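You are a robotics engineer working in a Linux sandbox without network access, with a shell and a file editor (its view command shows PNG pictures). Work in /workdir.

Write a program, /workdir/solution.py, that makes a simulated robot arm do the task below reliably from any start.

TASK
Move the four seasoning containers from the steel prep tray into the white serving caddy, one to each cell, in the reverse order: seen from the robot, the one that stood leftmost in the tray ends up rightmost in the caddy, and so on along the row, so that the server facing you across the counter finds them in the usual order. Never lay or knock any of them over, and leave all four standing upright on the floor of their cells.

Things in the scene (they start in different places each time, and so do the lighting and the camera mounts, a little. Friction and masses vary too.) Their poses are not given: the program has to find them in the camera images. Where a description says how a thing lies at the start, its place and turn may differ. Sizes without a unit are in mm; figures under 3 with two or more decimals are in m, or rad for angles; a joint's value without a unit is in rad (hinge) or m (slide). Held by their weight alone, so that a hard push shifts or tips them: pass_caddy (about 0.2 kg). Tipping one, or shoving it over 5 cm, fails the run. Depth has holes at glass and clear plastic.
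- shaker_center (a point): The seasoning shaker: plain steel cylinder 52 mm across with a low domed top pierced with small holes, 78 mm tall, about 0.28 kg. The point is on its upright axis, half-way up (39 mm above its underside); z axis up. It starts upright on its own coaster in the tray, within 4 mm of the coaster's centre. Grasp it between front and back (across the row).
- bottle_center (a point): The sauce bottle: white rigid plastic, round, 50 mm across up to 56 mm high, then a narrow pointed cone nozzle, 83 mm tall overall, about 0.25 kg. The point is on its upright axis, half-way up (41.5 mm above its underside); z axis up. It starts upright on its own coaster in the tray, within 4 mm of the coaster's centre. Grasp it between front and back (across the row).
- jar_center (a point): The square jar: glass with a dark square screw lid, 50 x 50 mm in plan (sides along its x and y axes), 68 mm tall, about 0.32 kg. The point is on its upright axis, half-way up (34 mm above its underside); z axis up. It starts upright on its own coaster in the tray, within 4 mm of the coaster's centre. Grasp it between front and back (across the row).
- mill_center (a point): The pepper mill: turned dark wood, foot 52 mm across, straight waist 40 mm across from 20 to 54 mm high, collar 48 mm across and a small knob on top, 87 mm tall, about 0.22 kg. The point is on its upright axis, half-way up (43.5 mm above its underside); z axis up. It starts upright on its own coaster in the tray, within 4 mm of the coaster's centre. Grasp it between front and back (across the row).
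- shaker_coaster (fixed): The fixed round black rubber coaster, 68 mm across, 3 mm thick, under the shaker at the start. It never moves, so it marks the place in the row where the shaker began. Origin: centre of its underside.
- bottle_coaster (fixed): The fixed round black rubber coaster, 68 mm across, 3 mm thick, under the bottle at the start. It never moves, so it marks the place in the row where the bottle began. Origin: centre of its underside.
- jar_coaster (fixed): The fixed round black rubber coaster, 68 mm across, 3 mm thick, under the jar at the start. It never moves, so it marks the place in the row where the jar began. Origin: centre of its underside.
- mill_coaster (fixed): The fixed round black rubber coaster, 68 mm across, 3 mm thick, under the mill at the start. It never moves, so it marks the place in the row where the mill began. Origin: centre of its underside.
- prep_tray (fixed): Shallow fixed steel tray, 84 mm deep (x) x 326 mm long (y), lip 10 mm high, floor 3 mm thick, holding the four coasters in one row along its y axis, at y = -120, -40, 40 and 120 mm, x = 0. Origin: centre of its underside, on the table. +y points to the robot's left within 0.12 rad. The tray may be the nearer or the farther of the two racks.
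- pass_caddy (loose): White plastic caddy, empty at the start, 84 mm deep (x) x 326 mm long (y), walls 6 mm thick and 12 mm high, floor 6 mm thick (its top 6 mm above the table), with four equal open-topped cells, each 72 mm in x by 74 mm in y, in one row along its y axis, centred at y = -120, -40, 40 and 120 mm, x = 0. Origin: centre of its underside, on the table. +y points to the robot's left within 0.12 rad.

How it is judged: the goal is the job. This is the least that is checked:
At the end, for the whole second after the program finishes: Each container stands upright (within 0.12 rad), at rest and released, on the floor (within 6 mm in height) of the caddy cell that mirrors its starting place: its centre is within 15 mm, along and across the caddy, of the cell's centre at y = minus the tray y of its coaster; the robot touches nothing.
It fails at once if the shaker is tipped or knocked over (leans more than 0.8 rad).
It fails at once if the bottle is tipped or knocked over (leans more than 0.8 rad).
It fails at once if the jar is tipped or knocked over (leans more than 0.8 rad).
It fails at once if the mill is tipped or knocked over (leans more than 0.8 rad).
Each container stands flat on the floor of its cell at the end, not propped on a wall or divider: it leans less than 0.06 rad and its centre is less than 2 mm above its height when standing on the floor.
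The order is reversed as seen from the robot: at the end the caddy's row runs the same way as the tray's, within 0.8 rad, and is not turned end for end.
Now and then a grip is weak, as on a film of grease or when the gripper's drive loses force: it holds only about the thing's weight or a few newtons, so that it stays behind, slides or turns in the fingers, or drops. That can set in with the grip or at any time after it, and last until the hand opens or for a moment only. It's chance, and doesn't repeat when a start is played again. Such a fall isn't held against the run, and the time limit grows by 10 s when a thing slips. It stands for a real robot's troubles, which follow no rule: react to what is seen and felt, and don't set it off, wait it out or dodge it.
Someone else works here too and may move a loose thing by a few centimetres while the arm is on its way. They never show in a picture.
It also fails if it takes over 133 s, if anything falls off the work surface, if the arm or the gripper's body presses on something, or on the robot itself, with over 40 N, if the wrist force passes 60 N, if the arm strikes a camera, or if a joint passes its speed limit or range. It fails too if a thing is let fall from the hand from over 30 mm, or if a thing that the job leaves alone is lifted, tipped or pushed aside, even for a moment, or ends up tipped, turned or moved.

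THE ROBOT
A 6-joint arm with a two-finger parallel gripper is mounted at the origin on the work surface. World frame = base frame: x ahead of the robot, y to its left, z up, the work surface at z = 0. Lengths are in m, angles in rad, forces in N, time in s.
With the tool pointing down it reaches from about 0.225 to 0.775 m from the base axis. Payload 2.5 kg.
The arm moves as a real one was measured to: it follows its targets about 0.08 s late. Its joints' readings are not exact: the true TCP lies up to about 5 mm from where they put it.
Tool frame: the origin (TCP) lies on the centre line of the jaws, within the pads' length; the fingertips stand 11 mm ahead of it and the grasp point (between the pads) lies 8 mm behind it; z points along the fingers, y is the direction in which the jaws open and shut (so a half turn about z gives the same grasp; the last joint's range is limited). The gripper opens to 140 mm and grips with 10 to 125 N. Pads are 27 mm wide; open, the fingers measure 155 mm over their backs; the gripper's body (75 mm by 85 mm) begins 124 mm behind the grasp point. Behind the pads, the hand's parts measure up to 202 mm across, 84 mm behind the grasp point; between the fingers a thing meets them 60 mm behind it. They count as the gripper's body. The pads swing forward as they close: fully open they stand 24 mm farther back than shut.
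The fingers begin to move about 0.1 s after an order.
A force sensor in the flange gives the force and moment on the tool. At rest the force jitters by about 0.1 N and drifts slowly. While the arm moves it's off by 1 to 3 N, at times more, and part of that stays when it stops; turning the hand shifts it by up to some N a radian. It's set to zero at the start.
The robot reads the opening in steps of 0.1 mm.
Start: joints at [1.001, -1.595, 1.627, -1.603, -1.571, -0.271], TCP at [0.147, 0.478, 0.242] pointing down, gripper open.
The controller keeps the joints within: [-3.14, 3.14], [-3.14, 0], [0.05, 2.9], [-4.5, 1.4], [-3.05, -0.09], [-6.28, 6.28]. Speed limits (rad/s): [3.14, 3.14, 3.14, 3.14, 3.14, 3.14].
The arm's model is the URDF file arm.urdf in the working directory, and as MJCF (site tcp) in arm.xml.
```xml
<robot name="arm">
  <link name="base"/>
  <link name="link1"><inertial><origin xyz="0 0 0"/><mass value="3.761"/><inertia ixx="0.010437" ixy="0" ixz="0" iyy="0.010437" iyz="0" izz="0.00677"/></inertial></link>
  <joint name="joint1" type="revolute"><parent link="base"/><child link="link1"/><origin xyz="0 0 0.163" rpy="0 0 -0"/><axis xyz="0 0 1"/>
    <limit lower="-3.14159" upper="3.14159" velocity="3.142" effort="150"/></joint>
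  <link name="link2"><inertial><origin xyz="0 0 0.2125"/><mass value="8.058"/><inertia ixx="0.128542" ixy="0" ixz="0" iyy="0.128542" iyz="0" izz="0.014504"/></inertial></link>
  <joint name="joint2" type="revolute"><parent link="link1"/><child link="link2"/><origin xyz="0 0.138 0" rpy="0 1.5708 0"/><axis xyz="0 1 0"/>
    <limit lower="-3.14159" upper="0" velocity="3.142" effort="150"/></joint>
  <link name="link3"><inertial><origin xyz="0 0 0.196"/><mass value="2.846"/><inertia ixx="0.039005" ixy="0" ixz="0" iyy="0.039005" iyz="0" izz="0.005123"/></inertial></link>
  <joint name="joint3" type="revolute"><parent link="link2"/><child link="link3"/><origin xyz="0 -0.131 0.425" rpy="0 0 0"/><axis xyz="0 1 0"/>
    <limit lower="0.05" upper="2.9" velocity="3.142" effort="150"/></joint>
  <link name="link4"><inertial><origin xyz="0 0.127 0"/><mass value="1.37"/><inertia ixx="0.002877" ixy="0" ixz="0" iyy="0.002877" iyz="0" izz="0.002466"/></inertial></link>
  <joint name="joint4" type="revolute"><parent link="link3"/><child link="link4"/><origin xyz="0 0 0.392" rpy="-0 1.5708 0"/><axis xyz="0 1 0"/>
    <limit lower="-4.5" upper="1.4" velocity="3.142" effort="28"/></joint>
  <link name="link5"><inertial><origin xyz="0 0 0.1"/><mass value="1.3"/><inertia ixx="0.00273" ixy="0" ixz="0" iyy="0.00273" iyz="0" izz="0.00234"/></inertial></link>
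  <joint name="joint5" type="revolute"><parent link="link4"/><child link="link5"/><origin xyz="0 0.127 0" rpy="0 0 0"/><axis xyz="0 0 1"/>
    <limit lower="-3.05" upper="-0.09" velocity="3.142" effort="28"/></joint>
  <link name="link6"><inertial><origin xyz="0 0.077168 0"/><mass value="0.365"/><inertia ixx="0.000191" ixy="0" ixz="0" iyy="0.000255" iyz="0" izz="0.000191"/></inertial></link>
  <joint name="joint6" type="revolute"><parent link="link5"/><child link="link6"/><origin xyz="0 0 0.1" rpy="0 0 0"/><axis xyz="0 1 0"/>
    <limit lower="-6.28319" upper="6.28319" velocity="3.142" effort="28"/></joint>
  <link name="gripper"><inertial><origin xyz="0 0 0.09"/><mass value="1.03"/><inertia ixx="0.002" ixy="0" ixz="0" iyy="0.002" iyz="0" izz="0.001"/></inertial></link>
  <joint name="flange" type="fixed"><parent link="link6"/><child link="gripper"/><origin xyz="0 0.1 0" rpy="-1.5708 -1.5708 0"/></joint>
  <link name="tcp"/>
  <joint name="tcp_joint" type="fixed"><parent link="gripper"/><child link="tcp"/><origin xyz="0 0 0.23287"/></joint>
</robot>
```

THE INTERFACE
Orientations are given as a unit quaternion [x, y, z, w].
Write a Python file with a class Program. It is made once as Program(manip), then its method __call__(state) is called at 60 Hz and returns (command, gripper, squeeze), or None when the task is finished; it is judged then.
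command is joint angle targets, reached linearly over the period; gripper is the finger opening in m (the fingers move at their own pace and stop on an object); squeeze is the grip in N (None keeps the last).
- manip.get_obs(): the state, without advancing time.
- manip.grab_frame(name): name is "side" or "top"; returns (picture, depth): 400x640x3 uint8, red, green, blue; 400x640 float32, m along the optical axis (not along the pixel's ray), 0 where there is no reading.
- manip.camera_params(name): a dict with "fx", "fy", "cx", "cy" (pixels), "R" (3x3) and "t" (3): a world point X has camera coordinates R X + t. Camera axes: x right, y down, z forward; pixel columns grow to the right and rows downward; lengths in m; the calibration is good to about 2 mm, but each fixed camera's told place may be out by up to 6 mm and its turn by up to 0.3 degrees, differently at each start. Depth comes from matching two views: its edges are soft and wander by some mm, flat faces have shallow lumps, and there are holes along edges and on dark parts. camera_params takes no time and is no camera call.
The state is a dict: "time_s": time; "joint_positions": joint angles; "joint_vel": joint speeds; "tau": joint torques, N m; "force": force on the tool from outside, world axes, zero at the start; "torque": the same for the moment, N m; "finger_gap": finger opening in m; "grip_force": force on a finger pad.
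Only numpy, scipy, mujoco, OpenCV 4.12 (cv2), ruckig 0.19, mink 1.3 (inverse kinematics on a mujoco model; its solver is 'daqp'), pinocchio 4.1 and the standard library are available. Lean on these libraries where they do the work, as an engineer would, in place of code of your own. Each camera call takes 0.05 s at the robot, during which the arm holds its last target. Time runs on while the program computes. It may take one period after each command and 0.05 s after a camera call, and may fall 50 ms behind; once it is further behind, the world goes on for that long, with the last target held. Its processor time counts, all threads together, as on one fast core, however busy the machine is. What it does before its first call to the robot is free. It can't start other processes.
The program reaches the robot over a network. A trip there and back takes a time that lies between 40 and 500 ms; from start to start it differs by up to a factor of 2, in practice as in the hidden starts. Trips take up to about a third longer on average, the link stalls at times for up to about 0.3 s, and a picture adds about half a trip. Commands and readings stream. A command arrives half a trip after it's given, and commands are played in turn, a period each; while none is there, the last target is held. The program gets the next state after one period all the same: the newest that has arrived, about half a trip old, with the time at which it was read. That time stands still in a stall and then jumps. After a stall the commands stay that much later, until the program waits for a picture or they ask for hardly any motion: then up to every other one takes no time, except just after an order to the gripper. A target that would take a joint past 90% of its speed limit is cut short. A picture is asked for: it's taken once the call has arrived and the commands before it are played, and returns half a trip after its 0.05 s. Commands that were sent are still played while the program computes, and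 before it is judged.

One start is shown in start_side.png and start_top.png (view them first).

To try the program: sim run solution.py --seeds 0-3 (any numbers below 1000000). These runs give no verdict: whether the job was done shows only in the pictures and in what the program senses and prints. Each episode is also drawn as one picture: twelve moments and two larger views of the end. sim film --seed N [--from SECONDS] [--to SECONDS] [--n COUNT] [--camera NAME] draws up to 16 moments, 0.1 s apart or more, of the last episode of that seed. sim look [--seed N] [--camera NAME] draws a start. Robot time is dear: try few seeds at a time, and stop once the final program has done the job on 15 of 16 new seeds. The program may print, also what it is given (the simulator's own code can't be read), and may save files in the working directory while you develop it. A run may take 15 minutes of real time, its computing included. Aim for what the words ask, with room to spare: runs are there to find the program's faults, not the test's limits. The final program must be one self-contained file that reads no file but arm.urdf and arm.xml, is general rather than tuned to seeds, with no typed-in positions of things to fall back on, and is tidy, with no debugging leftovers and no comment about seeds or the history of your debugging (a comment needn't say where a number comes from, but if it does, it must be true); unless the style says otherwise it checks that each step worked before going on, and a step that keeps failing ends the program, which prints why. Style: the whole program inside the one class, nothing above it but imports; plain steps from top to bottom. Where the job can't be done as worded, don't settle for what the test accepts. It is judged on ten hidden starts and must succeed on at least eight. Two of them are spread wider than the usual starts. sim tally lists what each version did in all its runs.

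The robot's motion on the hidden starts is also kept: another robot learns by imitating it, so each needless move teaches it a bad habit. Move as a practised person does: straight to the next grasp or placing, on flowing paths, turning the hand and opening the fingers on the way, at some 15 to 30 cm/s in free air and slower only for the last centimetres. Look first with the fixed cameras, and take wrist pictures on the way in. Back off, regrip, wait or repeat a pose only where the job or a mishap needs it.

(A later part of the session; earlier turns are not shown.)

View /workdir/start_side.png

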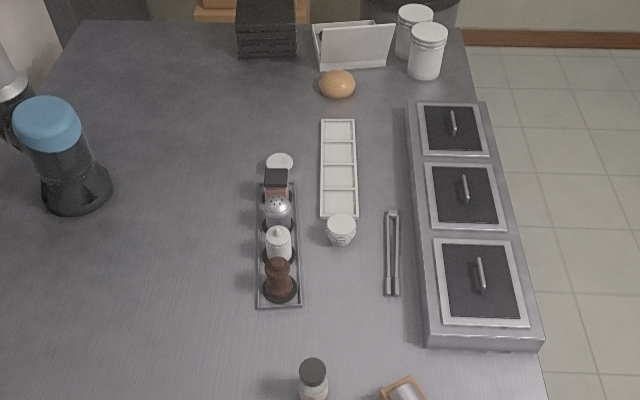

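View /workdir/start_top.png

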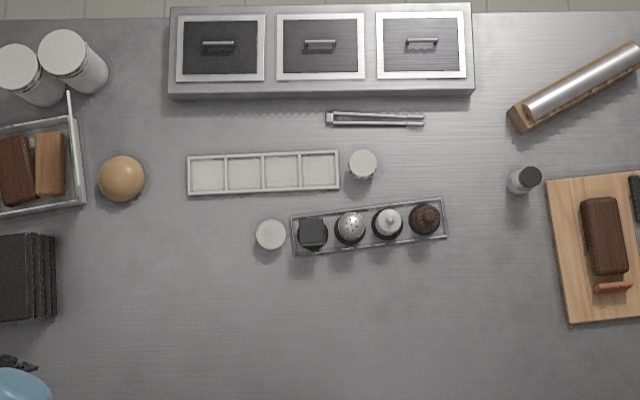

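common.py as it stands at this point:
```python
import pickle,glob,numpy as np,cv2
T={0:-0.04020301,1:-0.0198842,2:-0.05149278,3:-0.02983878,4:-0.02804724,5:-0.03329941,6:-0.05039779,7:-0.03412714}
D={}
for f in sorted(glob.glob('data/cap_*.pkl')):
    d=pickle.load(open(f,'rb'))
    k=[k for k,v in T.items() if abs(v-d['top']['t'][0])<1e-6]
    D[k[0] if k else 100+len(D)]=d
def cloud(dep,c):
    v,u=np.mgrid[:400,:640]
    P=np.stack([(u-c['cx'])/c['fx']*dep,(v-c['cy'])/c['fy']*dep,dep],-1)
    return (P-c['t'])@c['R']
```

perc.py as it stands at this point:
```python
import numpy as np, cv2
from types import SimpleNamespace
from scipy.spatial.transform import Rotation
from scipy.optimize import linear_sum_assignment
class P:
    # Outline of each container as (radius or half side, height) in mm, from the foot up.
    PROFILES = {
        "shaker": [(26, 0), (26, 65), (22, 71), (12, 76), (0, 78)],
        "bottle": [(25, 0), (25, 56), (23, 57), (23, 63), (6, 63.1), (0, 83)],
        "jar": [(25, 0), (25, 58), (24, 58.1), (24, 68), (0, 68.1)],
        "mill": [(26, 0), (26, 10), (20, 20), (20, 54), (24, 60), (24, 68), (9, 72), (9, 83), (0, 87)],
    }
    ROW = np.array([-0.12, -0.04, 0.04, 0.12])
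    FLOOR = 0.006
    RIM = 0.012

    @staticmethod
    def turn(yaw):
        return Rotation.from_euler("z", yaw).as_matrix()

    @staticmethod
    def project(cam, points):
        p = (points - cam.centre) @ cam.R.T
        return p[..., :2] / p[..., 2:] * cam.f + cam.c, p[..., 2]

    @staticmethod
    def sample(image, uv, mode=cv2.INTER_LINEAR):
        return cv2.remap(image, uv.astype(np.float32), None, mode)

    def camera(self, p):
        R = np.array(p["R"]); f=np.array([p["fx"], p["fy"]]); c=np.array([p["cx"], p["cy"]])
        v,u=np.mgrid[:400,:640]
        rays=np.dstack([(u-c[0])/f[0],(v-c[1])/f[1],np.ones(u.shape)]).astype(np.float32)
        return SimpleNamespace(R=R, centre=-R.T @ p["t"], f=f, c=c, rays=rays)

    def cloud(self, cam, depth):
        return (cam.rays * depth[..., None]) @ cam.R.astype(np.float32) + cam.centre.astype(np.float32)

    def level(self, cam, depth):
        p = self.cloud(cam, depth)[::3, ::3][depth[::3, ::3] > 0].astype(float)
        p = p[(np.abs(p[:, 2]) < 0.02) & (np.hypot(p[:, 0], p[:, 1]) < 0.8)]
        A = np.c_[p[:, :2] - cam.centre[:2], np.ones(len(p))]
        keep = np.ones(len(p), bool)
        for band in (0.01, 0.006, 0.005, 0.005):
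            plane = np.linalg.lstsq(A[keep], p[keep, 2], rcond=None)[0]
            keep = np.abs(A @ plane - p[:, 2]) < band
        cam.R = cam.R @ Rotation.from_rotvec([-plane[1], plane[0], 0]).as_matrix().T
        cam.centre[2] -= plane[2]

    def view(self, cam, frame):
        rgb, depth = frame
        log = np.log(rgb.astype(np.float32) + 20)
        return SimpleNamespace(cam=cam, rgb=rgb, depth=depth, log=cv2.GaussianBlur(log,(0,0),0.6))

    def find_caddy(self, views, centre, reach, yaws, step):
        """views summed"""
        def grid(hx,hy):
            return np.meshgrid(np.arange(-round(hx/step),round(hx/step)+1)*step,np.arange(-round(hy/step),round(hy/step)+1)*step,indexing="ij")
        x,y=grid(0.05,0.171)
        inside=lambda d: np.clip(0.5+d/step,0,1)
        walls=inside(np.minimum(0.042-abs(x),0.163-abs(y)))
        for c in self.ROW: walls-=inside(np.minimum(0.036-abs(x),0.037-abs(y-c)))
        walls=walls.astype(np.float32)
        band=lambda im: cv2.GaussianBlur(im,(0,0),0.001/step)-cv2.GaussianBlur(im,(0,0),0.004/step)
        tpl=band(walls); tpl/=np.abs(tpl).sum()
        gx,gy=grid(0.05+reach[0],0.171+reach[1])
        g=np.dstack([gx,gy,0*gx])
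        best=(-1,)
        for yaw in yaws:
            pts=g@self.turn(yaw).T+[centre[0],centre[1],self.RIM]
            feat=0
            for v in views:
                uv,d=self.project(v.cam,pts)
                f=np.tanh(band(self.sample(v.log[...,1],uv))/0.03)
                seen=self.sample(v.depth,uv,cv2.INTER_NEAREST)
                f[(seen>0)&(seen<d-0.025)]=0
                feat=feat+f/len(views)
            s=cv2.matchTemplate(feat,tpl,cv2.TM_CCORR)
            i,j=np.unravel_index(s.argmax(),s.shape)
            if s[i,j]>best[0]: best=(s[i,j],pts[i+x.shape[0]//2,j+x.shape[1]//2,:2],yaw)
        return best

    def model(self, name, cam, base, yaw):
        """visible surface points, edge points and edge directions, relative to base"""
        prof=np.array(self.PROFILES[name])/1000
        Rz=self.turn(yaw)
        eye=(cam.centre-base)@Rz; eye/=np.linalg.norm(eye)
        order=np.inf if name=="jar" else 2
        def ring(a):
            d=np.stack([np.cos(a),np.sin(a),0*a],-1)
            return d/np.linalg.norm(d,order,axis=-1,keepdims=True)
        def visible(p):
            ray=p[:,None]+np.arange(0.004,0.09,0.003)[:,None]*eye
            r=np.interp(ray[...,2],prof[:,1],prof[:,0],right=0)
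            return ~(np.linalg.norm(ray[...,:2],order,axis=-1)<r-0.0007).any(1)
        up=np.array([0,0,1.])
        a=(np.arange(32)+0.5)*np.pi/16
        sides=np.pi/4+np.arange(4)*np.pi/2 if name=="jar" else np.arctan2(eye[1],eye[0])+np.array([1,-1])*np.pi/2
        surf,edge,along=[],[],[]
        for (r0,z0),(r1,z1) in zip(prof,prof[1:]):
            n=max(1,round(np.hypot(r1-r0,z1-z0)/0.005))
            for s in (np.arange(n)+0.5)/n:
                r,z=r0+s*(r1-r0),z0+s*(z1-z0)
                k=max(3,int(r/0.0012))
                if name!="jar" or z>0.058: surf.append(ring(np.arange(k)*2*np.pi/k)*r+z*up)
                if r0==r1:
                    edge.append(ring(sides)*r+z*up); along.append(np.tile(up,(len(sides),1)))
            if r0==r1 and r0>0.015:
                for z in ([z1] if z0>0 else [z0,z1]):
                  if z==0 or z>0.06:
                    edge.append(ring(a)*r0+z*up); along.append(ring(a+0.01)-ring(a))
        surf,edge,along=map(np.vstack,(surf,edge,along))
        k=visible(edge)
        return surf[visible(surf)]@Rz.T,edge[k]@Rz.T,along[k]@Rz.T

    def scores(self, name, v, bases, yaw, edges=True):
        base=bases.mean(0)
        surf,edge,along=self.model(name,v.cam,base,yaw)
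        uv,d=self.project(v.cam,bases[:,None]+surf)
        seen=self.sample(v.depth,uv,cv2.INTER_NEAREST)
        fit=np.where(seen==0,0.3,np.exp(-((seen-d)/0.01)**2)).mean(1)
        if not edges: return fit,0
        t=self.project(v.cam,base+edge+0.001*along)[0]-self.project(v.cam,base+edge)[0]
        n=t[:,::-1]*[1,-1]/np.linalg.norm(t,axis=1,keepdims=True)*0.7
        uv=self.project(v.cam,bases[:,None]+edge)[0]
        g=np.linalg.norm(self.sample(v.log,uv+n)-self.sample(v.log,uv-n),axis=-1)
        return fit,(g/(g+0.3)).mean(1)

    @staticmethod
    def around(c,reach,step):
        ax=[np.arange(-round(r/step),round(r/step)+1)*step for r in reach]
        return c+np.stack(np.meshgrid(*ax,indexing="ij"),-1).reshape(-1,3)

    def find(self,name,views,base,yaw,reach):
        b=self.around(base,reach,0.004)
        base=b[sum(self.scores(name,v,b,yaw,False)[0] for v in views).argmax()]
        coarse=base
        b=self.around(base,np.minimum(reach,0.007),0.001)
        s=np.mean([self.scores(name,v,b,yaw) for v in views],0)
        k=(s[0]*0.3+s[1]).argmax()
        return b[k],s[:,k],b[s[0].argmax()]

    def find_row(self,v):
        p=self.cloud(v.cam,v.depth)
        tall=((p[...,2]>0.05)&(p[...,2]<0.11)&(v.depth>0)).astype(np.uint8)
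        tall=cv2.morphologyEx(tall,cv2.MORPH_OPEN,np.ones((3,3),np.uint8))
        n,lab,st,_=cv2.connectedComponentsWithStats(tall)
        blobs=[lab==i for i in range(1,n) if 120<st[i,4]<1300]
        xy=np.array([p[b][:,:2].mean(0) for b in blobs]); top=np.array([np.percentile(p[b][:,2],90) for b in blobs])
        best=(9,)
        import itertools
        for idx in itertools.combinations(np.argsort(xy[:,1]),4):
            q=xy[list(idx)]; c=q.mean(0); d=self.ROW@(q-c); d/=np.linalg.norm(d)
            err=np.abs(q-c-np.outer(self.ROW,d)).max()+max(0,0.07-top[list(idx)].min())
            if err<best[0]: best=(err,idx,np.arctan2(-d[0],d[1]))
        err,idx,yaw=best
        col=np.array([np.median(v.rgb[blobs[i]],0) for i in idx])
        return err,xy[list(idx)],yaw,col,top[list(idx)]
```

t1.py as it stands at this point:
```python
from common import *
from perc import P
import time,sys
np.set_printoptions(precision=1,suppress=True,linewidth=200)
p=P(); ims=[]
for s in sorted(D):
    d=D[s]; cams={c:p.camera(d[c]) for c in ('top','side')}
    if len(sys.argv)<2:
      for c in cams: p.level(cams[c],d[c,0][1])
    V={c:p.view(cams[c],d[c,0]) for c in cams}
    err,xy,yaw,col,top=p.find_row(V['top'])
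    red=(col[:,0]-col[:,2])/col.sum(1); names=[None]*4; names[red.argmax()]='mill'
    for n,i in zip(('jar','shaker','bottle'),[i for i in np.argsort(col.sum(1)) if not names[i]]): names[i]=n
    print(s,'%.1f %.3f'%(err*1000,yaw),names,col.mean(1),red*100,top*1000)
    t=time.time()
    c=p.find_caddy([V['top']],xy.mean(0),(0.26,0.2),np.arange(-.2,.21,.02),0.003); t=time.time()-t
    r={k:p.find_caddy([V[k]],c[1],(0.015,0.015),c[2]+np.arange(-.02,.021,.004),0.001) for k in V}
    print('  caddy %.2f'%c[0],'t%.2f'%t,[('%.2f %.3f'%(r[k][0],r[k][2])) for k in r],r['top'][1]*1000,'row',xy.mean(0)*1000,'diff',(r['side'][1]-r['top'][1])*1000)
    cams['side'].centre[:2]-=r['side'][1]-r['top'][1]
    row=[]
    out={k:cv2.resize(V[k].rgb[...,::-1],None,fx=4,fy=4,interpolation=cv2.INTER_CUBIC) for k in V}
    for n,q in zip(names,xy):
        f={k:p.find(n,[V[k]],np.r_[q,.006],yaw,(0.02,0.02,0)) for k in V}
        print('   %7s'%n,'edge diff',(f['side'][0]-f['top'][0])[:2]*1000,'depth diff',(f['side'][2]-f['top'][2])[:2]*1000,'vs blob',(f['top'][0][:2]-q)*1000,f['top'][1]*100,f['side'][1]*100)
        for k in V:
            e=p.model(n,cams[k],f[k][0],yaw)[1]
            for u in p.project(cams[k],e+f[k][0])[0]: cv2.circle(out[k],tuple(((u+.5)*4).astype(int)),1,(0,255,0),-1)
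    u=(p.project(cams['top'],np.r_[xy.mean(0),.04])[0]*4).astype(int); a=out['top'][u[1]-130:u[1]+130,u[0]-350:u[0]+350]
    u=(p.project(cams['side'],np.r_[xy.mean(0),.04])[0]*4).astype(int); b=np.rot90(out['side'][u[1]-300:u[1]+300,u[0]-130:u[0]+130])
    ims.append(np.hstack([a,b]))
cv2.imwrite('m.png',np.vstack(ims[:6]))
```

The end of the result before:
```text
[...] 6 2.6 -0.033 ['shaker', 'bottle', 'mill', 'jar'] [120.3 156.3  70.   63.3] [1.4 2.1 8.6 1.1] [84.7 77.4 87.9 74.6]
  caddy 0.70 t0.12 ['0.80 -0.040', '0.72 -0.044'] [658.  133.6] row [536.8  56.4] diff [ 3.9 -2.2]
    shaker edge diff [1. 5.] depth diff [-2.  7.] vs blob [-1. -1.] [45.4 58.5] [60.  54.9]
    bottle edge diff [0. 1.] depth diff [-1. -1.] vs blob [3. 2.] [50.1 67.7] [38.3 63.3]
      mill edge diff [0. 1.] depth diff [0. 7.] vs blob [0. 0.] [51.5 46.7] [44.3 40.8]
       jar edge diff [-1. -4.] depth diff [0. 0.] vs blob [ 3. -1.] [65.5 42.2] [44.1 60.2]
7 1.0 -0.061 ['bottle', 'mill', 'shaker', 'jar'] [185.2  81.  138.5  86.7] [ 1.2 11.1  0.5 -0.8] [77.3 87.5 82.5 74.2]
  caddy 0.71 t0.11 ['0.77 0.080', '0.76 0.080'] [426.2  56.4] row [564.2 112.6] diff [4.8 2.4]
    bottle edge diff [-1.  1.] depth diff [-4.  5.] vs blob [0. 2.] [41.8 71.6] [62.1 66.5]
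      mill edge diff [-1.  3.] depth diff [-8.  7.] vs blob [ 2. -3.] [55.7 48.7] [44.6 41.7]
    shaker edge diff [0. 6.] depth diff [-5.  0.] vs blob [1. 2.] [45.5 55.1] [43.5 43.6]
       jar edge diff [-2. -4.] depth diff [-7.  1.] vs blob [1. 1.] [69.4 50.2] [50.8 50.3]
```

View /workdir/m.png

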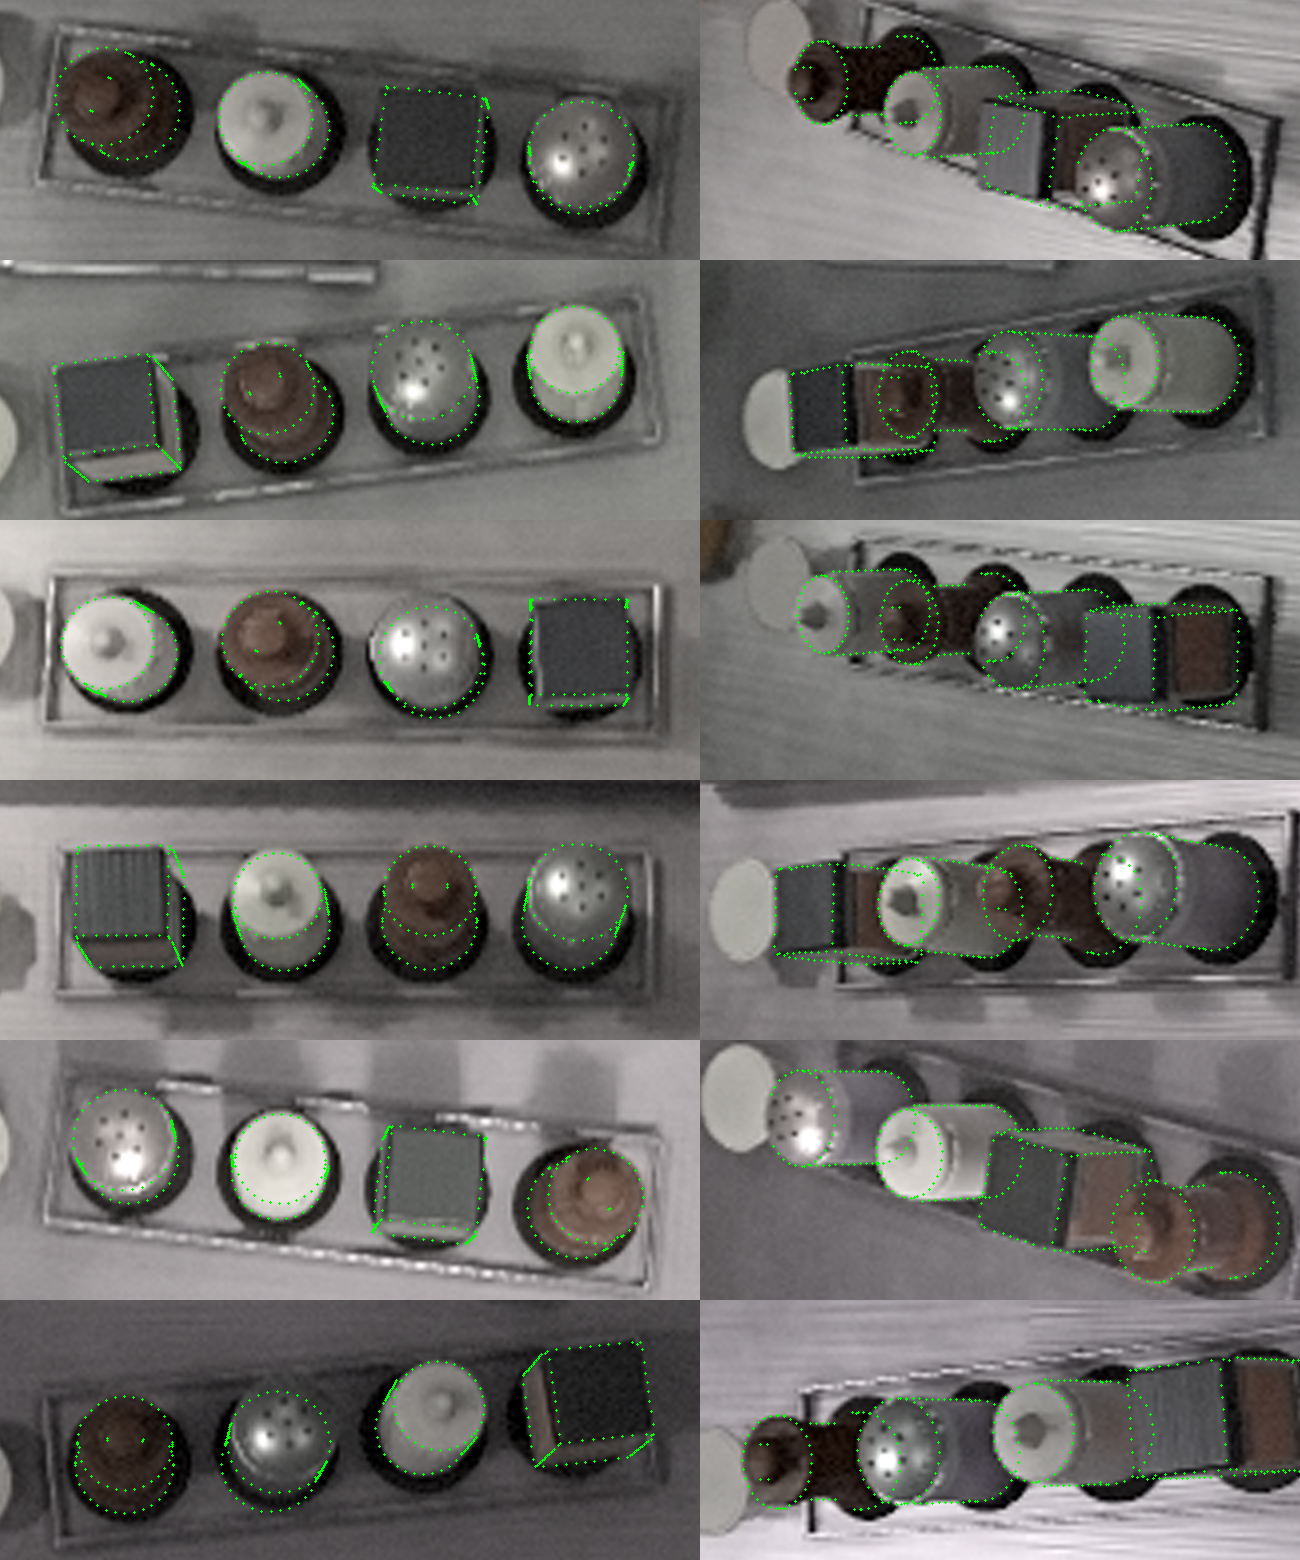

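```bash
cd /workdir; python3 -c "
from common import *
def z(s,c,x,y,w,h,f): 
  im=D[s][c,0][0][y:y+h,x:x+w,::-1]
  return cv2.resize(im,None,fx=f,fy=f,interpolation=cv2.INTER_CUBIC)
a=np.hstack([z(2,'side',300,100,65,125,7),z(5,'side',235,135,65,125,7),z(4,'side',335,125,65,125,7)])
cv2.imwrite('m.png',a)"
```

View /workdir/m.png

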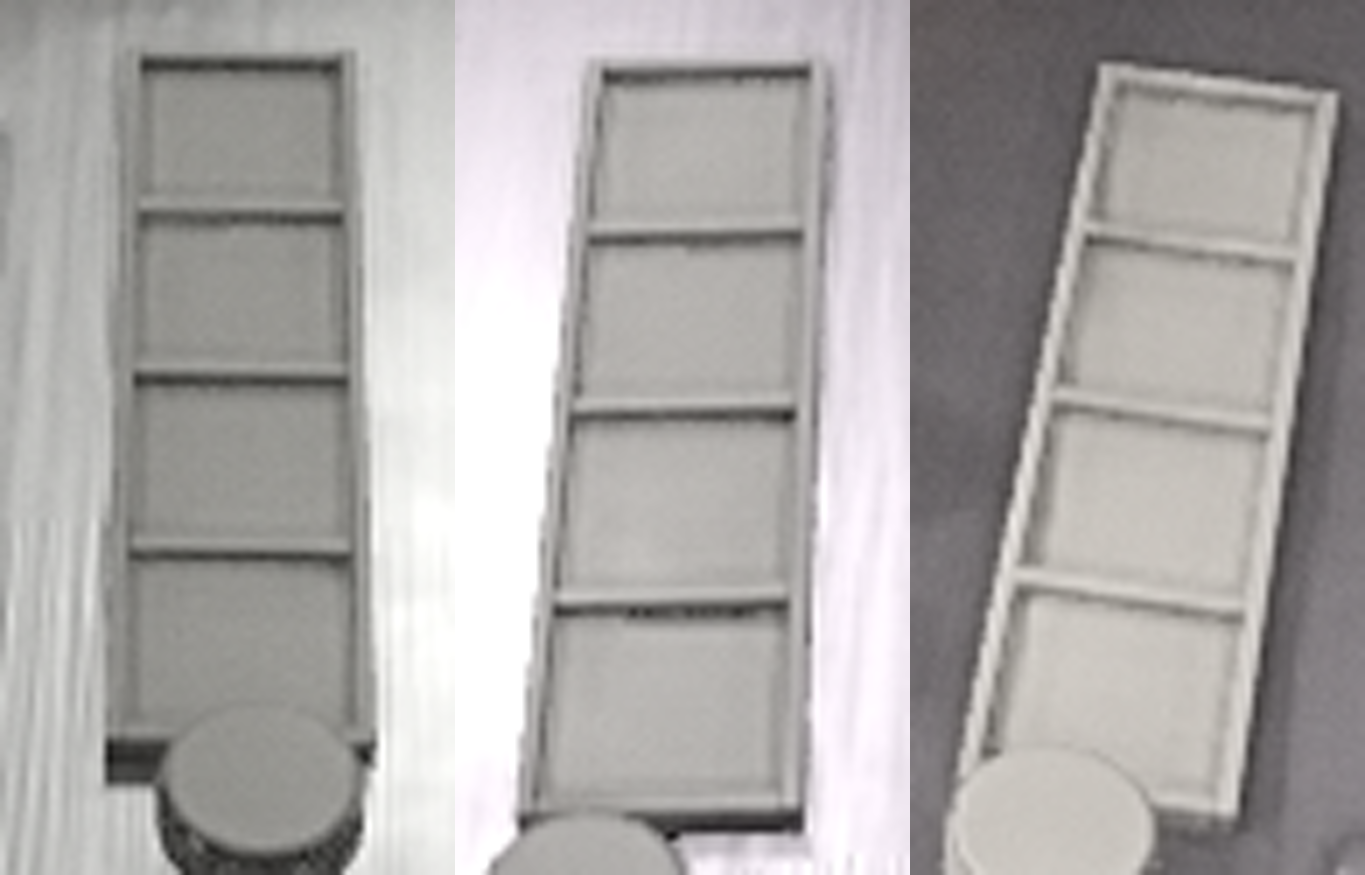

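```bash
cd /workdir; python3 - <<'E'
s=open('perc.py').read()
a=s.index("        walls=inside("); b=s.index("        gx,gy=grid(")
s=s[:a]+'''        outer=inside(np.minimum(0.042-abs(x),0.163-abs(y)))
        cells=sum(inside(np.minimum(0.036-abs(x),0.037-abs(y-c))) for c in self.ROW)
        slope=lambda im: np.dstack(np.gradient(im.astype(np.float32),step))
        tpl=np.dstack([-slope(cells),0.5*np.abs(slope(outer))]); tpl/=np.abs(tpl).sum()
'''+s[b:]
s=s.replace("f=np.tanh(band(self.sample(v.log[...,1],uv))/0.03)","f=slope(self.sample(v.log[...,1],uv)); f/=np.abs(f)+15\n                f=np.dstack([f,np.abs(f)])")
open('perc.py','w').write(s)
E
python3 t1.py | grep caddy
cat > t2.py <<'E'
from common import *
from perc import P
import itertools
np.set_printoptions(precision=1,suppress=True,linewidth=200)
p=P(); items=[]
for s in sorted(D):
    d=D[s]; cams={c:p.camera(d[c]) for c in ('top','side')}
    for c in cams: p.level(cams[c],d[c,0][1])
    V={c:p.view(cams[c],d[c,0]) for c in cams}
    err,xy,yaw,col,top=p.find_row(V['top'])
    red=(col[:,0]-col[:,2])/col.sum(1); names=[None]*4; names[red.argmax()]='mill'
    for n,i in zip(('jar','shaker','bottle'),[i for i in np.argsort(col.sum(1)) if not names[i]]): names[i]=n
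    c=p.find_caddy([V['top']],xy.mean(0),(0.26,0.2),np.arange(-.2,.21,.02),0.003)
    r={k:p.find_caddy([V[k]],c[1],(0.025,0.025),c[2]+np.arange(-.02,.021,.004),0.001) for k in V}
    cams['side'].centre[:2]-=r['side'][1]-r['top'][1]
    for n,q in zip(names,xy): items.append((n,V,np.r_[q,.006],yaw))
def ev(n,prof):
    p.PROFILES[n]=prof; S=[];Df=[]
    for m,V,q,yaw in items:
        if m!=n: continue
        f={k:p.find(n,[V[k]],q,yaw,(0.012,0.012,0)) for k in V}
        S.append([f[k][1][1] for k in V]); Df.append((f['side'][0]-f['top'][0])[:2]*1000)
    return np.mean(S,0)*100,np.median(Df,0),np.std(Df,0)
for h in (60,62,64,66,68,70): print('shaker',h,*ev('shaker',[(26,0),(26,h),(21,h+(78-h)*.5),(11,h+(78-h)*.88),(0,78)]))
for r,h in itertools.product((22,23,24,25),(56,58,60)): print('jar',r,h,*ev('jar',[(25,0),(25,h),(r,h+.1),(r,68),(0,68.1)]))
for r,h in itertools.product((22,23,24),(61,63,65,67)): print('bottle',r,h,*ev('bottle',[(25,0),(25,56),(r,57),(r,h),(6,h+.1),(0,83)]))
for h in (64,66,68,70,72): print('mill',h,*ev('mill',[(26, 0), (26, 10), (20, 20), (20, 54), (24, 60), (24, h), (9, h+4), (9, 83), (0, 87)]))
E
python3 t2.py
```

```text
  caddy 0.37 t1.08 ['0.75 0.052', '0.64 0.056'] [632.2 110.2] row [452.8  61.4] diff [-1.9 -1.1]
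  caddy 0.38 t1.02 ['0.38 0.120', '0.41 0.108'] [603.9  93.3] row [599.1  91.7] diff [ 4.  -8.6]
  caddy 0.39 t0.85 ['0.43 -0.004', '0.36 -0.000'] [456.2  81.5] row [450.2  79.6] diff [-5. -8.]
  caddy 0.41 t1.01 ['0.73 -0.080', '0.71 -0.084'] [520.6  17.9] row [664.7  13.4] diff [1.5 5.9]
  caddy 0.34 t0.74 ['0.72 -0.084', '0.67 -0.076'] [627.8  56.2] row [473.1 -95.9] diff [ 2.5 -6.2]
  caddy 0.39 t1.14 ['0.42 0.088', '0.36 0.096'] [ 564.4 -146.7] row [ 558.3 -145.2] diff [-3.7 -3.4]
  caddy 0.37 t1.13 ['0.73 -0.040', '0.65 -0.044'] [658.  133.6] row [536.8  56.4] diff [ 3.9 -2.2]
  caddy 0.41 t1.01 ['0.41 -0.064', '0.35 -0.060'] [567.4 116.4] row [564.2 112.6] diff [ 0.8 -3.1]
shaker 60 [71.1 53.6] [2. 3.] [4.4 7.9]
shaker 62 [59.8 50. ] [1.5 3.5] [4.4 7.6]
shaker 64 [59.9 50.2] [1.5 4.5] [4.2 6.9]
shaker 66 [60.2 51.5] [2.5 2.5] [4.5 8.2]
shaker 68 [60.1 51.1] [2. 3.] [4.5 8.2]
shaker 70 [60.1 49.8] [2.5 3. ] [4.4 8.9]
jar 22 56 [45.4 50.2] [2. 0.] [2.6 9. ]
jar 22 58 [45.1 50. ] [2.5 2.5] [2.8 8.5]
jar 22 60 [43.8 50.5] [1. 3.] [4.1 9.2]
jar 23 56 [47.3 53. ] [2. 0.] [2.1 8. ]
jar 23 58 [47.6 53. ] [2. 1.] [2.3 8.7]
jar 23 60 [47.4 53. ] [1.5 1. ] [2.3 8.6]
jar 24 56 [48.6 53.6] [ 0.5 -0.5] [2.7 9.3]
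jar 24 58 [48.5 53.8] [1.5 0.5] [2.3 7.7]
jar 24 60 [48.2 53.6] [2. 0.] [3.6 7. ]
jar 25 56 [48.4 52.7] [ 0.5 -0.5] [3.3 8.9]
jar 25 58 [48.3 52.4] [0.5 0.5] [3.  9.2]
jar 25 60 [49.5 54.6] [ 1. -1.] [3. 8.]
bottle 22 61 [67.6 55.5] [0. 4.] [2.9 6.7]
bottle 22 63 [67.8 56.7] [0.5 2.5] [2.7 7.1]
bottle 22 65 [67.9 56.9] [1. 1.] [2.6 7.5]
bottle 22 67 [68.2 56.1] [ 1.  -0.5] [2.6 8.1]
bottle 23 61 [71.3 57.2] [0. 3.] [3.  6.9]
bottle 23 63 [71.5 58.3] [0.  2.5] [3.  7.3]
bottle 23 65 [71.7 58.7] [0.  0.5] [2.8 7.9]
bottle 23 67 [71.7 58. ] [ 0.5 -1. ] [3.1 8.3]
bottle 24 61 [72.4 57.9] [0.  3.5] [2.6 6.8]
bottle 24 63 [72.6 58.6] [0.5 2.5] [2.4 7.2]
bottle 24 65 [72.7 59. ] [1. 1.] [2.5 7.6]
bottle 24 67 [72.6 58.2] [ 1. -1.] [2.6 8.6]
mill 64 [53.4 45.9] [0. 3.] [2.6 8.1]
mill 66 [53.3 45.8] [0.5 2. ] [2.9 9.3]
mill 68 [53.8 45.8] [1.5 0. ] [ 2.7 10. ]
mill 70 [53.4 44.9] [1.5 3. ] [3.3 9.1]
mill 72 [53.9 44.4] [1.5 3.5] [3.8 8.8]
```

```bash
cd /workdir; python3 - <<'E'
s=open('perc.py').read()
a=s.index("    def find_caddy("); b=s.index("    def model(")
s=s[:a]+'''    def find_caddy(self, views, centre, reach, yaws, step):
        view=views[0]; cam=view.cam
        n=lambda length: round(length/step)
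        nx,ny=2*n(reach[0])+1,2*n(reach[1])+1
        mx,my=n(0.045),n(0.166)
        K=np.array([[cam.f[0],0,cam.c[0]],[0,cam.f[1],cam.c[1]],[0,0,1]])
        green=view.log[...,1].copy()
        clear=((view.depth==0)|(self.cloud(cam,view.depth)[...,2]<0.035)).astype(np.float32)
        best=(-1,)
        for yaw in yaws:
            ex,ey,_=self.turn(yaw).T
            corner=np.r_[centre,self.RIM]-step*((nx//2+mx)*ex+(ny//2+my)*ey)
            def plan(image,shift=0):
                H=K@cam.R@np.c_[step*ey,step*ex,corner+shift-cam.centre]
                return cv2.warpPerspective(image,H,(ny+2*my,nx+2*mx),flags=cv2.INTER_LINEAR|cv2.WARP_INVERSE_MAP)
            def at(image,x,y):
                return image[mx+n(x):mx+n(x)+nx,my+n(y):my+n(y)+ny]
            mask=plan(clear)
            gx,gy=(plan(green,0.001*e)-plan(green,-0.001*e) for e in (ex,ey))
            gx=cv2.blur(mask*gx/(np.abs(gx)+0.03),(n(0.066)|1,1))
            gy=cv2.blur(mask*gy/(np.abs(gy)+0.03),(1,n(0.066)|1))
            s=0.5*(np.abs(at(gy,0,0.163))+np.abs(at(gy,0,-0.163)))
            for y in self.ROW:
                s+=at(gx,0.036,y)-at(gx,-0.036,y)+at(gy,0,y+0.037)-at(gy,0,y-0.037)
                s+=0.5*(np.abs(at(gx,0.042,y))+np.abs(at(gx,-0.042,y)))
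            i,j=np.unravel_index(s.argmax(),s.shape)
            if s[i,j]/21>best[0]: best=(s[i,j]/21,(corner+step*((i+mx)*ex+(j+my)*ey))[:2],yaw)
        return best

'''+s[b:]
s=s.replace("if z==0 or z>0.06:","if z==0 or z>0.0595:")
open('perc.py','w').write(s)
E
sed -i 's/.02),0.003/.02),0.002/' t1.py t2.py
python3 t1.py | grep caddy;python3 t2.py
```

```text
  caddy 0.73 t0.11 ['0.77 0.052', '0.66 0.056'] [632.2 110.2] row [452.8  61.4] diff [-1.9 -1.1]
  caddy 0.72 t0.16 ['0.76 -0.020', '0.65 -0.024'] [427.6 119.1] row [599.1  91.7] diff [ 8.8 -8.2]
  caddy 0.68 t0.16 ['0.74 0.020', '0.57 0.028'] [582.4 122.2] row [450.2  79.6] diff [3.7 9.1]
  caddy 0.68 t0.18 ['0.76 -0.080', '0.73 -0.084'] [520.6  17.9] row [664.7  13.4] diff [1.5 5.9]
  caddy 0.70 t0.14 ['0.73 -0.084', '0.69 -0.076'] [627.8  56.2] row [473.1 -95.9] diff [ 2.5 -6.2]
  caddy 0.76 t0.12 ['0.77 0.040', '0.60 0.048'] [421.   33.4] row [ 558.3 -145.2] diff [-4.9 -3.2]
  caddy 0.71 t0.17 ['0.75 -0.040', '0.65 -0.044'] [658.  133.6] row [536.8  56.4] diff [ 3.9 -2.2]
  caddy 0.70 t0.12 ['0.76 0.080', '0.70 0.080'] [426.2  56.4] row [564.2 112.6] diff [4.9 1.4]
shaker 60 [60.  49.3] [0.5 3. ] [1.9 2. ]
shaker 62 [59.8 49.7] [0.  3.5] [1.7 3.3]
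shaker 64 [59.9 50.4] [0.5 2.5] [1.8 2.3]
shaker 66 [60.2 51.5] [1. 2.] [3.  2.8]
shaker 68 [60.1 51.3] [1. 2.] [3.2 2.7]
shaker 70 [60.1 50.2] [1. 0.] [3.  2.9]
jar 22 56 [45.4 50. ] [ 0.  -2.5] [1.9 2.8]
jar 22 58 [45.1 50.1] [ 0.  -0.5] [2. 3.]
jar 22 60 [45.4 51.9] [ 0.  -2.5] [1.8 1.5]
jar 23 56 [47.3 53. ] [-0.5 -4. ] [2.2 2. ]
jar 23 58 [47.6 52.9] [ 0. -2.] [2.4 2.8]
jar 23 60 [48.8 55. ] [-1. -3.] [2.1 1.5]
jar 24 56 [48.6 53.9] [-1.  -1.5] [2.  2.8]
jar 24 58 [48.5 53.8] [-1.5 -3. ] [2.3 2.3]
jar 24 60 [49.3 55.4] [ 0.5 -3. ] [2.1 1.8]
jar 25 56 [48.4 53. ] [ 0. -2.] [1.3 0.9]
jar 25 58 [48.3 52.9] [ 0.  -1.5] [1.7 1.8]
jar 25 60 [50.4 56.2] [ 0.  -1.5] [1.8 1.3]
bottle 22 61 [67.6 57. ] [-0.5  3. ] [0.9 0.7]
bottle 22 63 [67.8 57.2] [0. 2.] [1.  0.6]
bottle 22 65 [67.9 56.9] [0. 0.] [0.9 1.2]
bottle 22 67 [68.2 56.1] [ 0.  -1.5] [0.7 0.9]
bottle 23 61 [71.3 59. ] [-1.  3.] [0.7 0.4]
bottle 23 63 [71.5 58.9] [-0.5  1.5] [0.9 0.9]
bottle 23 65 [71.7 58.9] [-0.5  0. ] [0.7 0.5]
bottle 23 67 [71.7 57.9] [ 0. -1.] [0.5 0.5]
bottle 24 61 [72.4 59.6] [-0.5  3. ] [0.7 0.4]
bottle 24 63 [72.6 59.6] [0. 2.] [1.1 0.7]
bottle 24 65 [72.7 59.2] [0. 0.] [0.9 0.5]
bottle 24 67 [72.6 58.1] [ 1. -1.] [1. 1.]
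mill 64 [53.4 46.4] [-0.5  3. ] [1.5 2. ]
mill 66 [53.3 45.9] [-0.5  2. ] [1.3 1.7]
mill 68 [53.8 45.7] [-0.5  0.5] [1.1 1.7]
mill 70 [53.4 45.5] [ 0.5 -0.5] [1.6 4. ]
mill 72 [53.9 44.6] [1. 0.] [1.9 4.4]
```

```bash
cd /workdir; cat > solution.py <<'E'
import itertools
from types import SimpleNamespace

import cv2
import mink
import mujoco
import numpy as np
import ruckig
from scipy.interpolate import BSpline
from scipy.spatial.transform import Rotation


class Program:
    """Moves four seasoning containers from the tray to the caddy, in reverse order."""

    DT = 1 / 60
    ROW = np.array([-0.12, -0.04, 0.04, 0.12])
    FLOOR = 0.006
    RIM = 0.012
    PROFILES = {
        "shaker": [(26, 0), (26, 67), (21, 72.5), (11, 76.7), (0, 78)],
        "bottle": [(25, 0), (25, 56), (24, 57), (24, 65), (6, 65.1), (0, 83)],
        "jar": [(25, 0), (25, 60), (24.5, 60.1), (24.5, 68), (0, 68.1)],
        "mill": [(26, 0), (26, 10), (20, 20), (20, 54), (24, 60), (24, 68), (9, 72), (9, 83), (0, 87)],
    }
    UP = np.array([0.0, 0.0, 1.0])
    GRASP = 0.032
    HOVER = 0.122
    LIFT = 0.03
    OPEN = 0.086
    SQUEEZE = 25.0

    def __init__(self, manip):
        self.manip = manip
        cv2.setNumThreads(1)
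        self.arm = mink.Configuration(mujoco.MjModel.from_xml_path("arm.xml"))
        self.sensed = mink.Configuration(self.arm.model)
        self.task = mink.FrameTask("tcp", "site", position_cost=1.0, orientation_cost=0.5)
        self.steps = self.job()

    def __call__(self, state):
        self.state = state
        return next(self.steps, None)

    def job(self):
        self.arm.update(np.array(self.state["joint_positions"]))
        pose = self.arm.get_transform_frame_to_world("tcp", "site")
        self.pos = pose.translation().copy()
        jaw = pose.rotation().as_matrix()[:, 1]
        self.yaw = np.arctan2(jaw[1], jaw[0])
        self.flip = np.pi * round(self.yaw / np.pi)
        self.yaw -= self.flip
        self.opening = self.state["finger_gap"]
        self.offset = np.zeros(3)
        self.survey()
        for item in self.items:
            above = np.r_[item.base[:2], self.HOVER] - self.offset
            if self.pos[2] < self.HOVER:
                via = [np.r_[self.pos[:2], self.HOVER - 0.01], np.r_[self.pos[:2], self.HOVER + 0.02], above + 0.02 * self.UP]
            else:
                via = [above + 0.08 * self.UP]
            yield from self.move(via + [above], item.yaw, 0.3, opening=self.OPEN)
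            view = self.look("side"); self.look("top")
            base, score = self.find(item.name, [view], item.base, item.yaw, (0.044, 0.044, 0))
            print(item.name, "t", self.state["time_s"], "moved", ((base - item.base) * 1000).round(1), score.round(2))
            item.base = base
            self.track_caddy(view)
            grasp = base + self.GRASP * self.UP - self.offset
            yield from self.move([np.r_[grasp[:2], self.pos[2] - 0.01], np.r_[grasp[:2], self.pos[2] - 0.02], grasp], item.yaw, 0.2)
            self.opening = 0.0
            for _ in range(120):
                yield self.command()
                if self.state["grip_force"] > 0.7 * self.SQUEEZE:
                    break
            yield from self.wait(0.1)
            print("  gap", self.state["finger_gap"], self.state["grip_force"])
            goal = self.cell(item) + (self.GRASP + self.LIFT) * self.UP - self.offset
            start = self.pos + self.LIFT * self.UP
            route = self.route(item, goal)
            yield from self.move([start - 0.005 * self.UP, start + 0.005 * self.UP] + route + [goal], self.caddy_yaw, 0.25)
            view = self.look("side"); self.look("top")
            self.track_caddy(view)
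            expect = self.pos - self.GRASP * self.UP + self.offset
            base, score = self.find(item.name, [view], expect, self.yaw, (0.016, 0.016, 0))
            print("  held", ((base - expect) * 1000).round(1), score.round(2))
            self.offset[:2] += (base - expect)[:2] * [1, 0]
            goal = self.cell(item) + self.GRASP * self.UP - self.offset
            yield from self.move([goal + 0.02 * self.UP, goal + 0.004 * self.UP], self.caddy_yaw, 0.1)
            zero = self.state["force"][2]
            yield from self.move([goal - 0.005 * self.UP], self.caddy_yaw, 0.015, stop=lambda: self.state["force"][2] - zero > 5)
            print("  contact", ((self.tcp() - goal) * 1000).round(1), ((self.pos - goal) * 1000).round(1))
            self.opening = 0.08
            yield from self.wait(0.5)
            item.base = self.cell(item)
            item.yaw = self.caddy_yaw
        yield from self.move([np.r_[self.pos[:2], self.HOVER + 0.02]], self.yaw, 0.25)
        view = self.look("side"); self.look("top")
        self.track_caddy(view)
        for item in self.items:
            base, score = self.find(item.name, [view], self.cell(item), item.yaw, (0.02, 0.02, 0))
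            print("final", item.name, ((base - self.cell(item)) * 1000).round(1), score.round(2))

    def route(self, item, goal):
        a, b = self.pos[:2] + self.offset[:2], goal[:2] + self.offset[:2]
        others = np.array([o.base[:2] for o in self.items if o is not item])
        t = np.linspace(0, 1, 40)[:, None]
        best = (np.inf,)
        pulls = [np.array(p) for p in itertools.product((-0.15, -0.1, -0.05, 0, 0.05, 0.1, 0.15), (-0.05, 0, 0.05))]
        for p, q in itertools.product(pulls, pulls):
            path = (1 - t) ** 3 * a + 3 * t * (1 - t) ** 2 * (a + p) + 3 * t * t * (1 - t) * (b + q) + t ** 3 * b
            room = np.linalg.norm(path[:, None] - np.vstack([others, self.clutter]), axis=-1).min(1)
            cost = np.linalg.norm(np.diff(path, axis=0), axis=1).sum() + 10 * np.maximum(0, 0.08 - room).max() + 2*np.maximum(0, 0.1 - room).mean()
            if cost < best[0]:
                best = (cost, path, room.min())
        print("  route", best[0], best[2])
        return [np.r_[p - self.offset[:2], goal[2] + 0.005] for p in best[1][[8, 14, 20, 26, 32]]]

    def cell(self, item):
        return np.r_[self.caddy, self.FLOOR] + self.turn(self.caddy_yaw)[:, 1] * -item.slot

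    def track_caddy(self, view):
        score, xy, yaw = self.find_caddy(view, self.caddy, (0.05, 0.05), self.caddy_yaw + np.arange(-0.2, 0.21, 0.02), 0.002)
        score, xy, yaw = self.find_caddy(view, xy, (0.004, 0.004), yaw + np.arange(-0.016, 0.017, 0.004), 0.001)
        print("  caddy %.2f" % score, ((xy - self.caddy) * 1000).round(1), round(yaw - self.caddy_yaw, 3))
        self.caddy, self.caddy_yaw = xy, yaw

    def survey(self):
        self.cameras = {name: self.camera(self.manip.camera_params(name)) for name in ("top", "side")}
        top, side = self.look("top"), self.look("side")
        for view in (top, side):
            self.level(view.cam, view.depth)
        err, xy, yaw, colour, height, rest = self.find_row(top)
        red = (colour[:, 0] - colour[:, 2]) / colour.sum(1)
        order = [red.argmax()] + [i for i in np.argsort(colour.sum(1)) if i != red.argmax()]
        names = [name for _, name in sorted(zip(order, ("mill", "jar", "shaker", "bottle")))]
        _, centre, turn = self.find_caddy(top, xy.mean(0), (0.26, 0.24), np.arange(-0.2, 0.21, 0.02), 0.002)
        fits = [self.find_caddy(v, centre, (0.024, 0.024), turn + np.arange(-0.02, 0.021, 0.004), 0.001) for v in (top, side)]
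        self.caddy, self.caddy_yaw = (fits[0][1] + fits[1][1]) / 2, fits[1][2]
        for view, fit in zip((top, side), fits):
            view.cam.centre[:2] += self.caddy - fit[1]
        self.items = []
        for name, p, slot in zip(names, xy, self.ROW):
            base, _ = self.find(name, [top, side], np.r_[p + self.caddy - fits[0][1], self.FLOOR], yaw, (0.008, 0.008, 0))
            self.items.append(SimpleNamespace(name=name, base=base, yaw=yaw, slot=slot))
        self.clutter = np.array([xy[3] + 0.095 * self.turn(yaw)[:2, 1], self.caddy - 0.215 * self.turn(turn)[:2, 1]])
        print(names, xy.mean(0), yaw, self.caddy, self.caddy_yaw, fits[0][1] - fits[1][1])

    def command(self):
        return self.arm.q.copy(), self.opening, self.SQUEEZE

    def tcp(self):
        self.sensed.update(np.array(self.state["joint_positions"]))
        return self.sensed.get_transform_frame_to_world("tcp", "site").translation()

    def wait(self, seconds):
        for _ in range(round(seconds / self.DT)):
            yield self.command()

    def aim(self, pos, yaw):
        self.pos, self.yaw = pos, yaw
        jaw = self.turn(yaw + self.flip)[:, 0]
        R = np.c_[np.cross(jaw, -self.UP), jaw, -self.UP]
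        self.task.set_target(mink.SE3.from_rotation_and_translation(mink.SO3.from_matrix(R), pos))
        for _ in range(2):
            self.arm.integrate_inplace(mink.solve_ik(self.arm, [self.task], self.DT, "daqp", damping=1e-8), self.DT)
        return self.command()

    def move(self, points, yaw, speed, opening=None, stop=None):
        points = np.array([self.pos] + points)
        k = min(3, len(points) - 1)
        knots = np.r_[np.zeros(k), np.linspace(0, 1, len(points) - k + 1), np.ones(k)]
        curve = BSpline(knots, points, k)(np.linspace(0, 1, 400))
        along = np.r_[0, np.linalg.norm(np.diff(curve, axis=0), axis=1).cumsum()]
        plan, timing = ruckig.InputParameter(1), ruckig.Trajectory(1)
        plan.target_position = [along[-1]]
        plan.max_velocity, plan.max_acceleration, plan.max_jerk = [speed], [0.7], [5.0]
        ruckig.Ruckig(1).calculate(plan, timing)
        first = self.yaw
        for t in np.arange(self.DT, timing.duration + self.DT, self.DT):
            s = timing.at_time(min(t, timing.duration))[0][0]
            u = np.clip((s / along[-1] - 0.15) / 0.7, 0, 1)
            if opening is not None and u > 0.3:
                self.opening = opening
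            yield self.aim(np.array([np.interp(s, along, c) for c in curve.T]), first + (yaw - first) * u * u * (3 - 2 * u))
            if stop and stop():
                return True
        return False

    def look(self, name):
        rgb, depth = self.manip.grab_frame(name)
        log = cv2.GaussianBlur(np.log(rgb.astype(np.float32) + 20), (0, 0), 0.6)
        return SimpleNamespace(cam=self.cameras[name], rgb=rgb, depth=depth, log=log)

E
python3 - <<'E'
s=open('perc.py').read()
s=s[s.index("    @staticmethod\n    def turn"):]
s=s.replace("def find_caddy(self, views,","def find_caddy(self, view,").replace("view=views[0]; ","").replace("return b[k],s[:,k],b[s[0].argmax()]","return b[k],s[:,k]").replace("col,top[list(idx)]","col,top[list(idx)],0").replace("z>0.0595","z>0.061")
open('solution.py','a').write(s)
E
cat > wrap.txt <<'E'

import pickle as _pk
_Base = Program
class _M:
    def __init__(s, m, log): s.m=m; s.log=log
    def get_obs(s): return s.m.get_obs()
    def camera_params(s,n):
        s.log['cam'][n]=s.m.camera_params(n); return s.log['cam'][n]
    def grab_frame(s,n):
        f=s.m.grab_frame(n); s.log['frames'].append((n,len(s.log['st']),s.m.get_obs(),f)); return f
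class Program(_Base):
    def __init__(s,m):
        s._log={'cam':{},'frames':[],'st':[]}
        _Base.__init__(s,_M(m,s._log))
    def __call__(s,st):
        r=None
        try:
            r=_Base.__call__(s,st)
            s._log['st'].append((st,r,s.pos.copy()))
        finally:
            if r is None:
                n='%06d'%(abs(s._log['cam']['top']['t'][0])*1e7)
                _pk.dump(s._log,open('/workdir/data/log_%s.pkl'%n,'wb')); print('LOG',n)
        return r
E
cat > go.sh <<'E'
#!/bin/bash
cat solution.py wrap.txt > dbg.py; sim run dbg.py --seeds $1
E
chmod +x go.sh; time ./go.sh 0-2
```

```text
seed 0: ran (31.18 s, 0.78 s of it while the program computed)
  peaks (forces smoothed over 0.04 s; joint_speed as a share of its limit): {'wrist_N': 26.84, 'joint_speed': 0.33}
  printed:
    ['shaker', 'jar', 'bottle', 'mill'] [0.4528314  0.06136387] -0.1263714796022289 [0.63125481 0.10965375] 0.05599999999999988 [0.00194089 0.00111037]
    shaker t 3.25 moved [1. 0. 0.] [0.69 0.57]
      caddy 0.65 [0. 0.] -0.0
      gap 0.051084 24.63051415948847
      route 0.4170581529874718 0.07631107366361217
      caddy 0.61 [ 0.1 -1. ] -0.0
      held [ 2. -1.  0.] [0.56 0.46]
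      contact [-0.1 -0.  -0.5] [ 0.   0.  -2.4]
    jar t 10.5417 moved [ 0. -2.  0.] [0.59 0.56]
      caddy 0.61 [0. 0.] -0.004
      gap 0.051729 23.300430562812835
      route 0.24777880801241806 0.08000047999792
      caddy 0.48 [-1.  -0.1] 0.008
      held [-1.  0.  0.] [0.6  0.47]
      contact [-0.2 -0.  -0.2] [ 0.   0.  -1.9]
    bottle t 16.9167 moved [0. 0. 0.] [0.57 0.65]
      caddy 0.55 [0.9 1.1] -0.008
      gap 0.048891 24.595865607261658
      route 0.20487450370413407 0.07885829786726259
      caddy 0.42 [-1.  -1.1] 0.008
      held [ 0. -1.  0.] [0.55 0.6 ]
      contact [-0.2  0.  -0.4] [ 0.   0.  -2.2]
    mill t 23.25 moved [1. 0. 0.] [0.6  0.59]
      caddy 0.56 [1.  0.1] -0.008
      gap 0.046697999999999996 24.511788626808944
      route 0.28831535631678884 0.07983789146763232
      caddy 0.26 [ 14.6 -18.5] -0.016
      held [-4.  1.  0.] [0.6 0.6]
      contact [-0.5  0.1  5.4] [ 0.  -0.   1.8]
      caddy 0.46 [-14.1  18.3] 0.028
    final shaker [-10.   2.   0.] [0.22 0.51]
    final jar [-1.  0.  0.] [0.27 0.5 ]
    final bottle [ 0. -1.  0.] [0.4  0.54]
    final mill [  9. -10.   0.] [0.51 0.63]
    LOG 402030
seed 1: stopped at 14.22 s: the force at the wrist passed 60 N (14.22 s, 0.68 s of it while the program computed)
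  peaks (forces smoothed over 0.04 s; joint_speed as a share of its limit): {'wrist_N': 61.32, 'joint_speed': 0.31}
  printed:
    ['bottle', 'shaker', 'mill', 'jar'] [0.59836763 0.09272857] 0.10083752200438109 [0.43176257 0.11504495] -0.0240000000000001 [-0.00980114  0.00823759]
    bottle t 3.6083 moved [ 0. -1.  0.] [0.56 0.7 ]
      caddy 0.68 [0. 0.] -0.0
      gap 0.048762 25.02346783876419
      route 0.361800940310889 0.08046782084925985
      caddy 0.63 [0. 0.] -0.0
      held [2. 0. 0.] [0.49 0.41]
      contact [-0.2 -0.   0.9] [ 0.   0.  -0.7]
    shaker t 10.6417 moved [-1.  1.  0.] [0.69 0.5 ]
      caddy 0.66 [0. 0.] -0.0
      gap 0.051084 24.781746181834023
      route 0.24318599167478025 0.07841447175183713
      caddy 0.55 [0. 0.] -0.004
      held [0. 1. 0.] [0.44 0.39]
seed 2: stopped at 7.36 s: the force at the wrist passed 60 N (7.36 s, 0.42 s of it while the program computed)
  peaks (forces smoothed over 0.04 s; joint_speed as a share of its limit): {'wrist_N': 64.31, 'joint_speed': 0.36}
  printed:
    ['jar', 'shaker', 'mill', 'bottle'] [0.45018435 0.07958015] 0.0095449432849794 [0.58423094 0.1267902 ] 0.02799999999999988 [-0.00374627 -0.00911646]
    jar t 3.15 moved [-4. -1.  0.] [0.63 0.56]
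      caddy 0.48 [-0.  1.] -0.0
      gap 0.050567999999999995 23.69927181280218
      route 0.3553217097268966 0.08078160878662019
      caddy 0.58 [ 0. -1.] -0.0
      held [-1. 21.  0.] [0.08 0.5 ]
seed 0 drawn, picture: /workdir/pics/film_11_0.png
seed 1 drawn, picture: /workdir/pics/film_11_1.png
seed 2 drawn, picture: /workdir/pics/film_11_2.png
3 run

real	1m19.554s
user	0m0.052s
sys	0m0.012s
```

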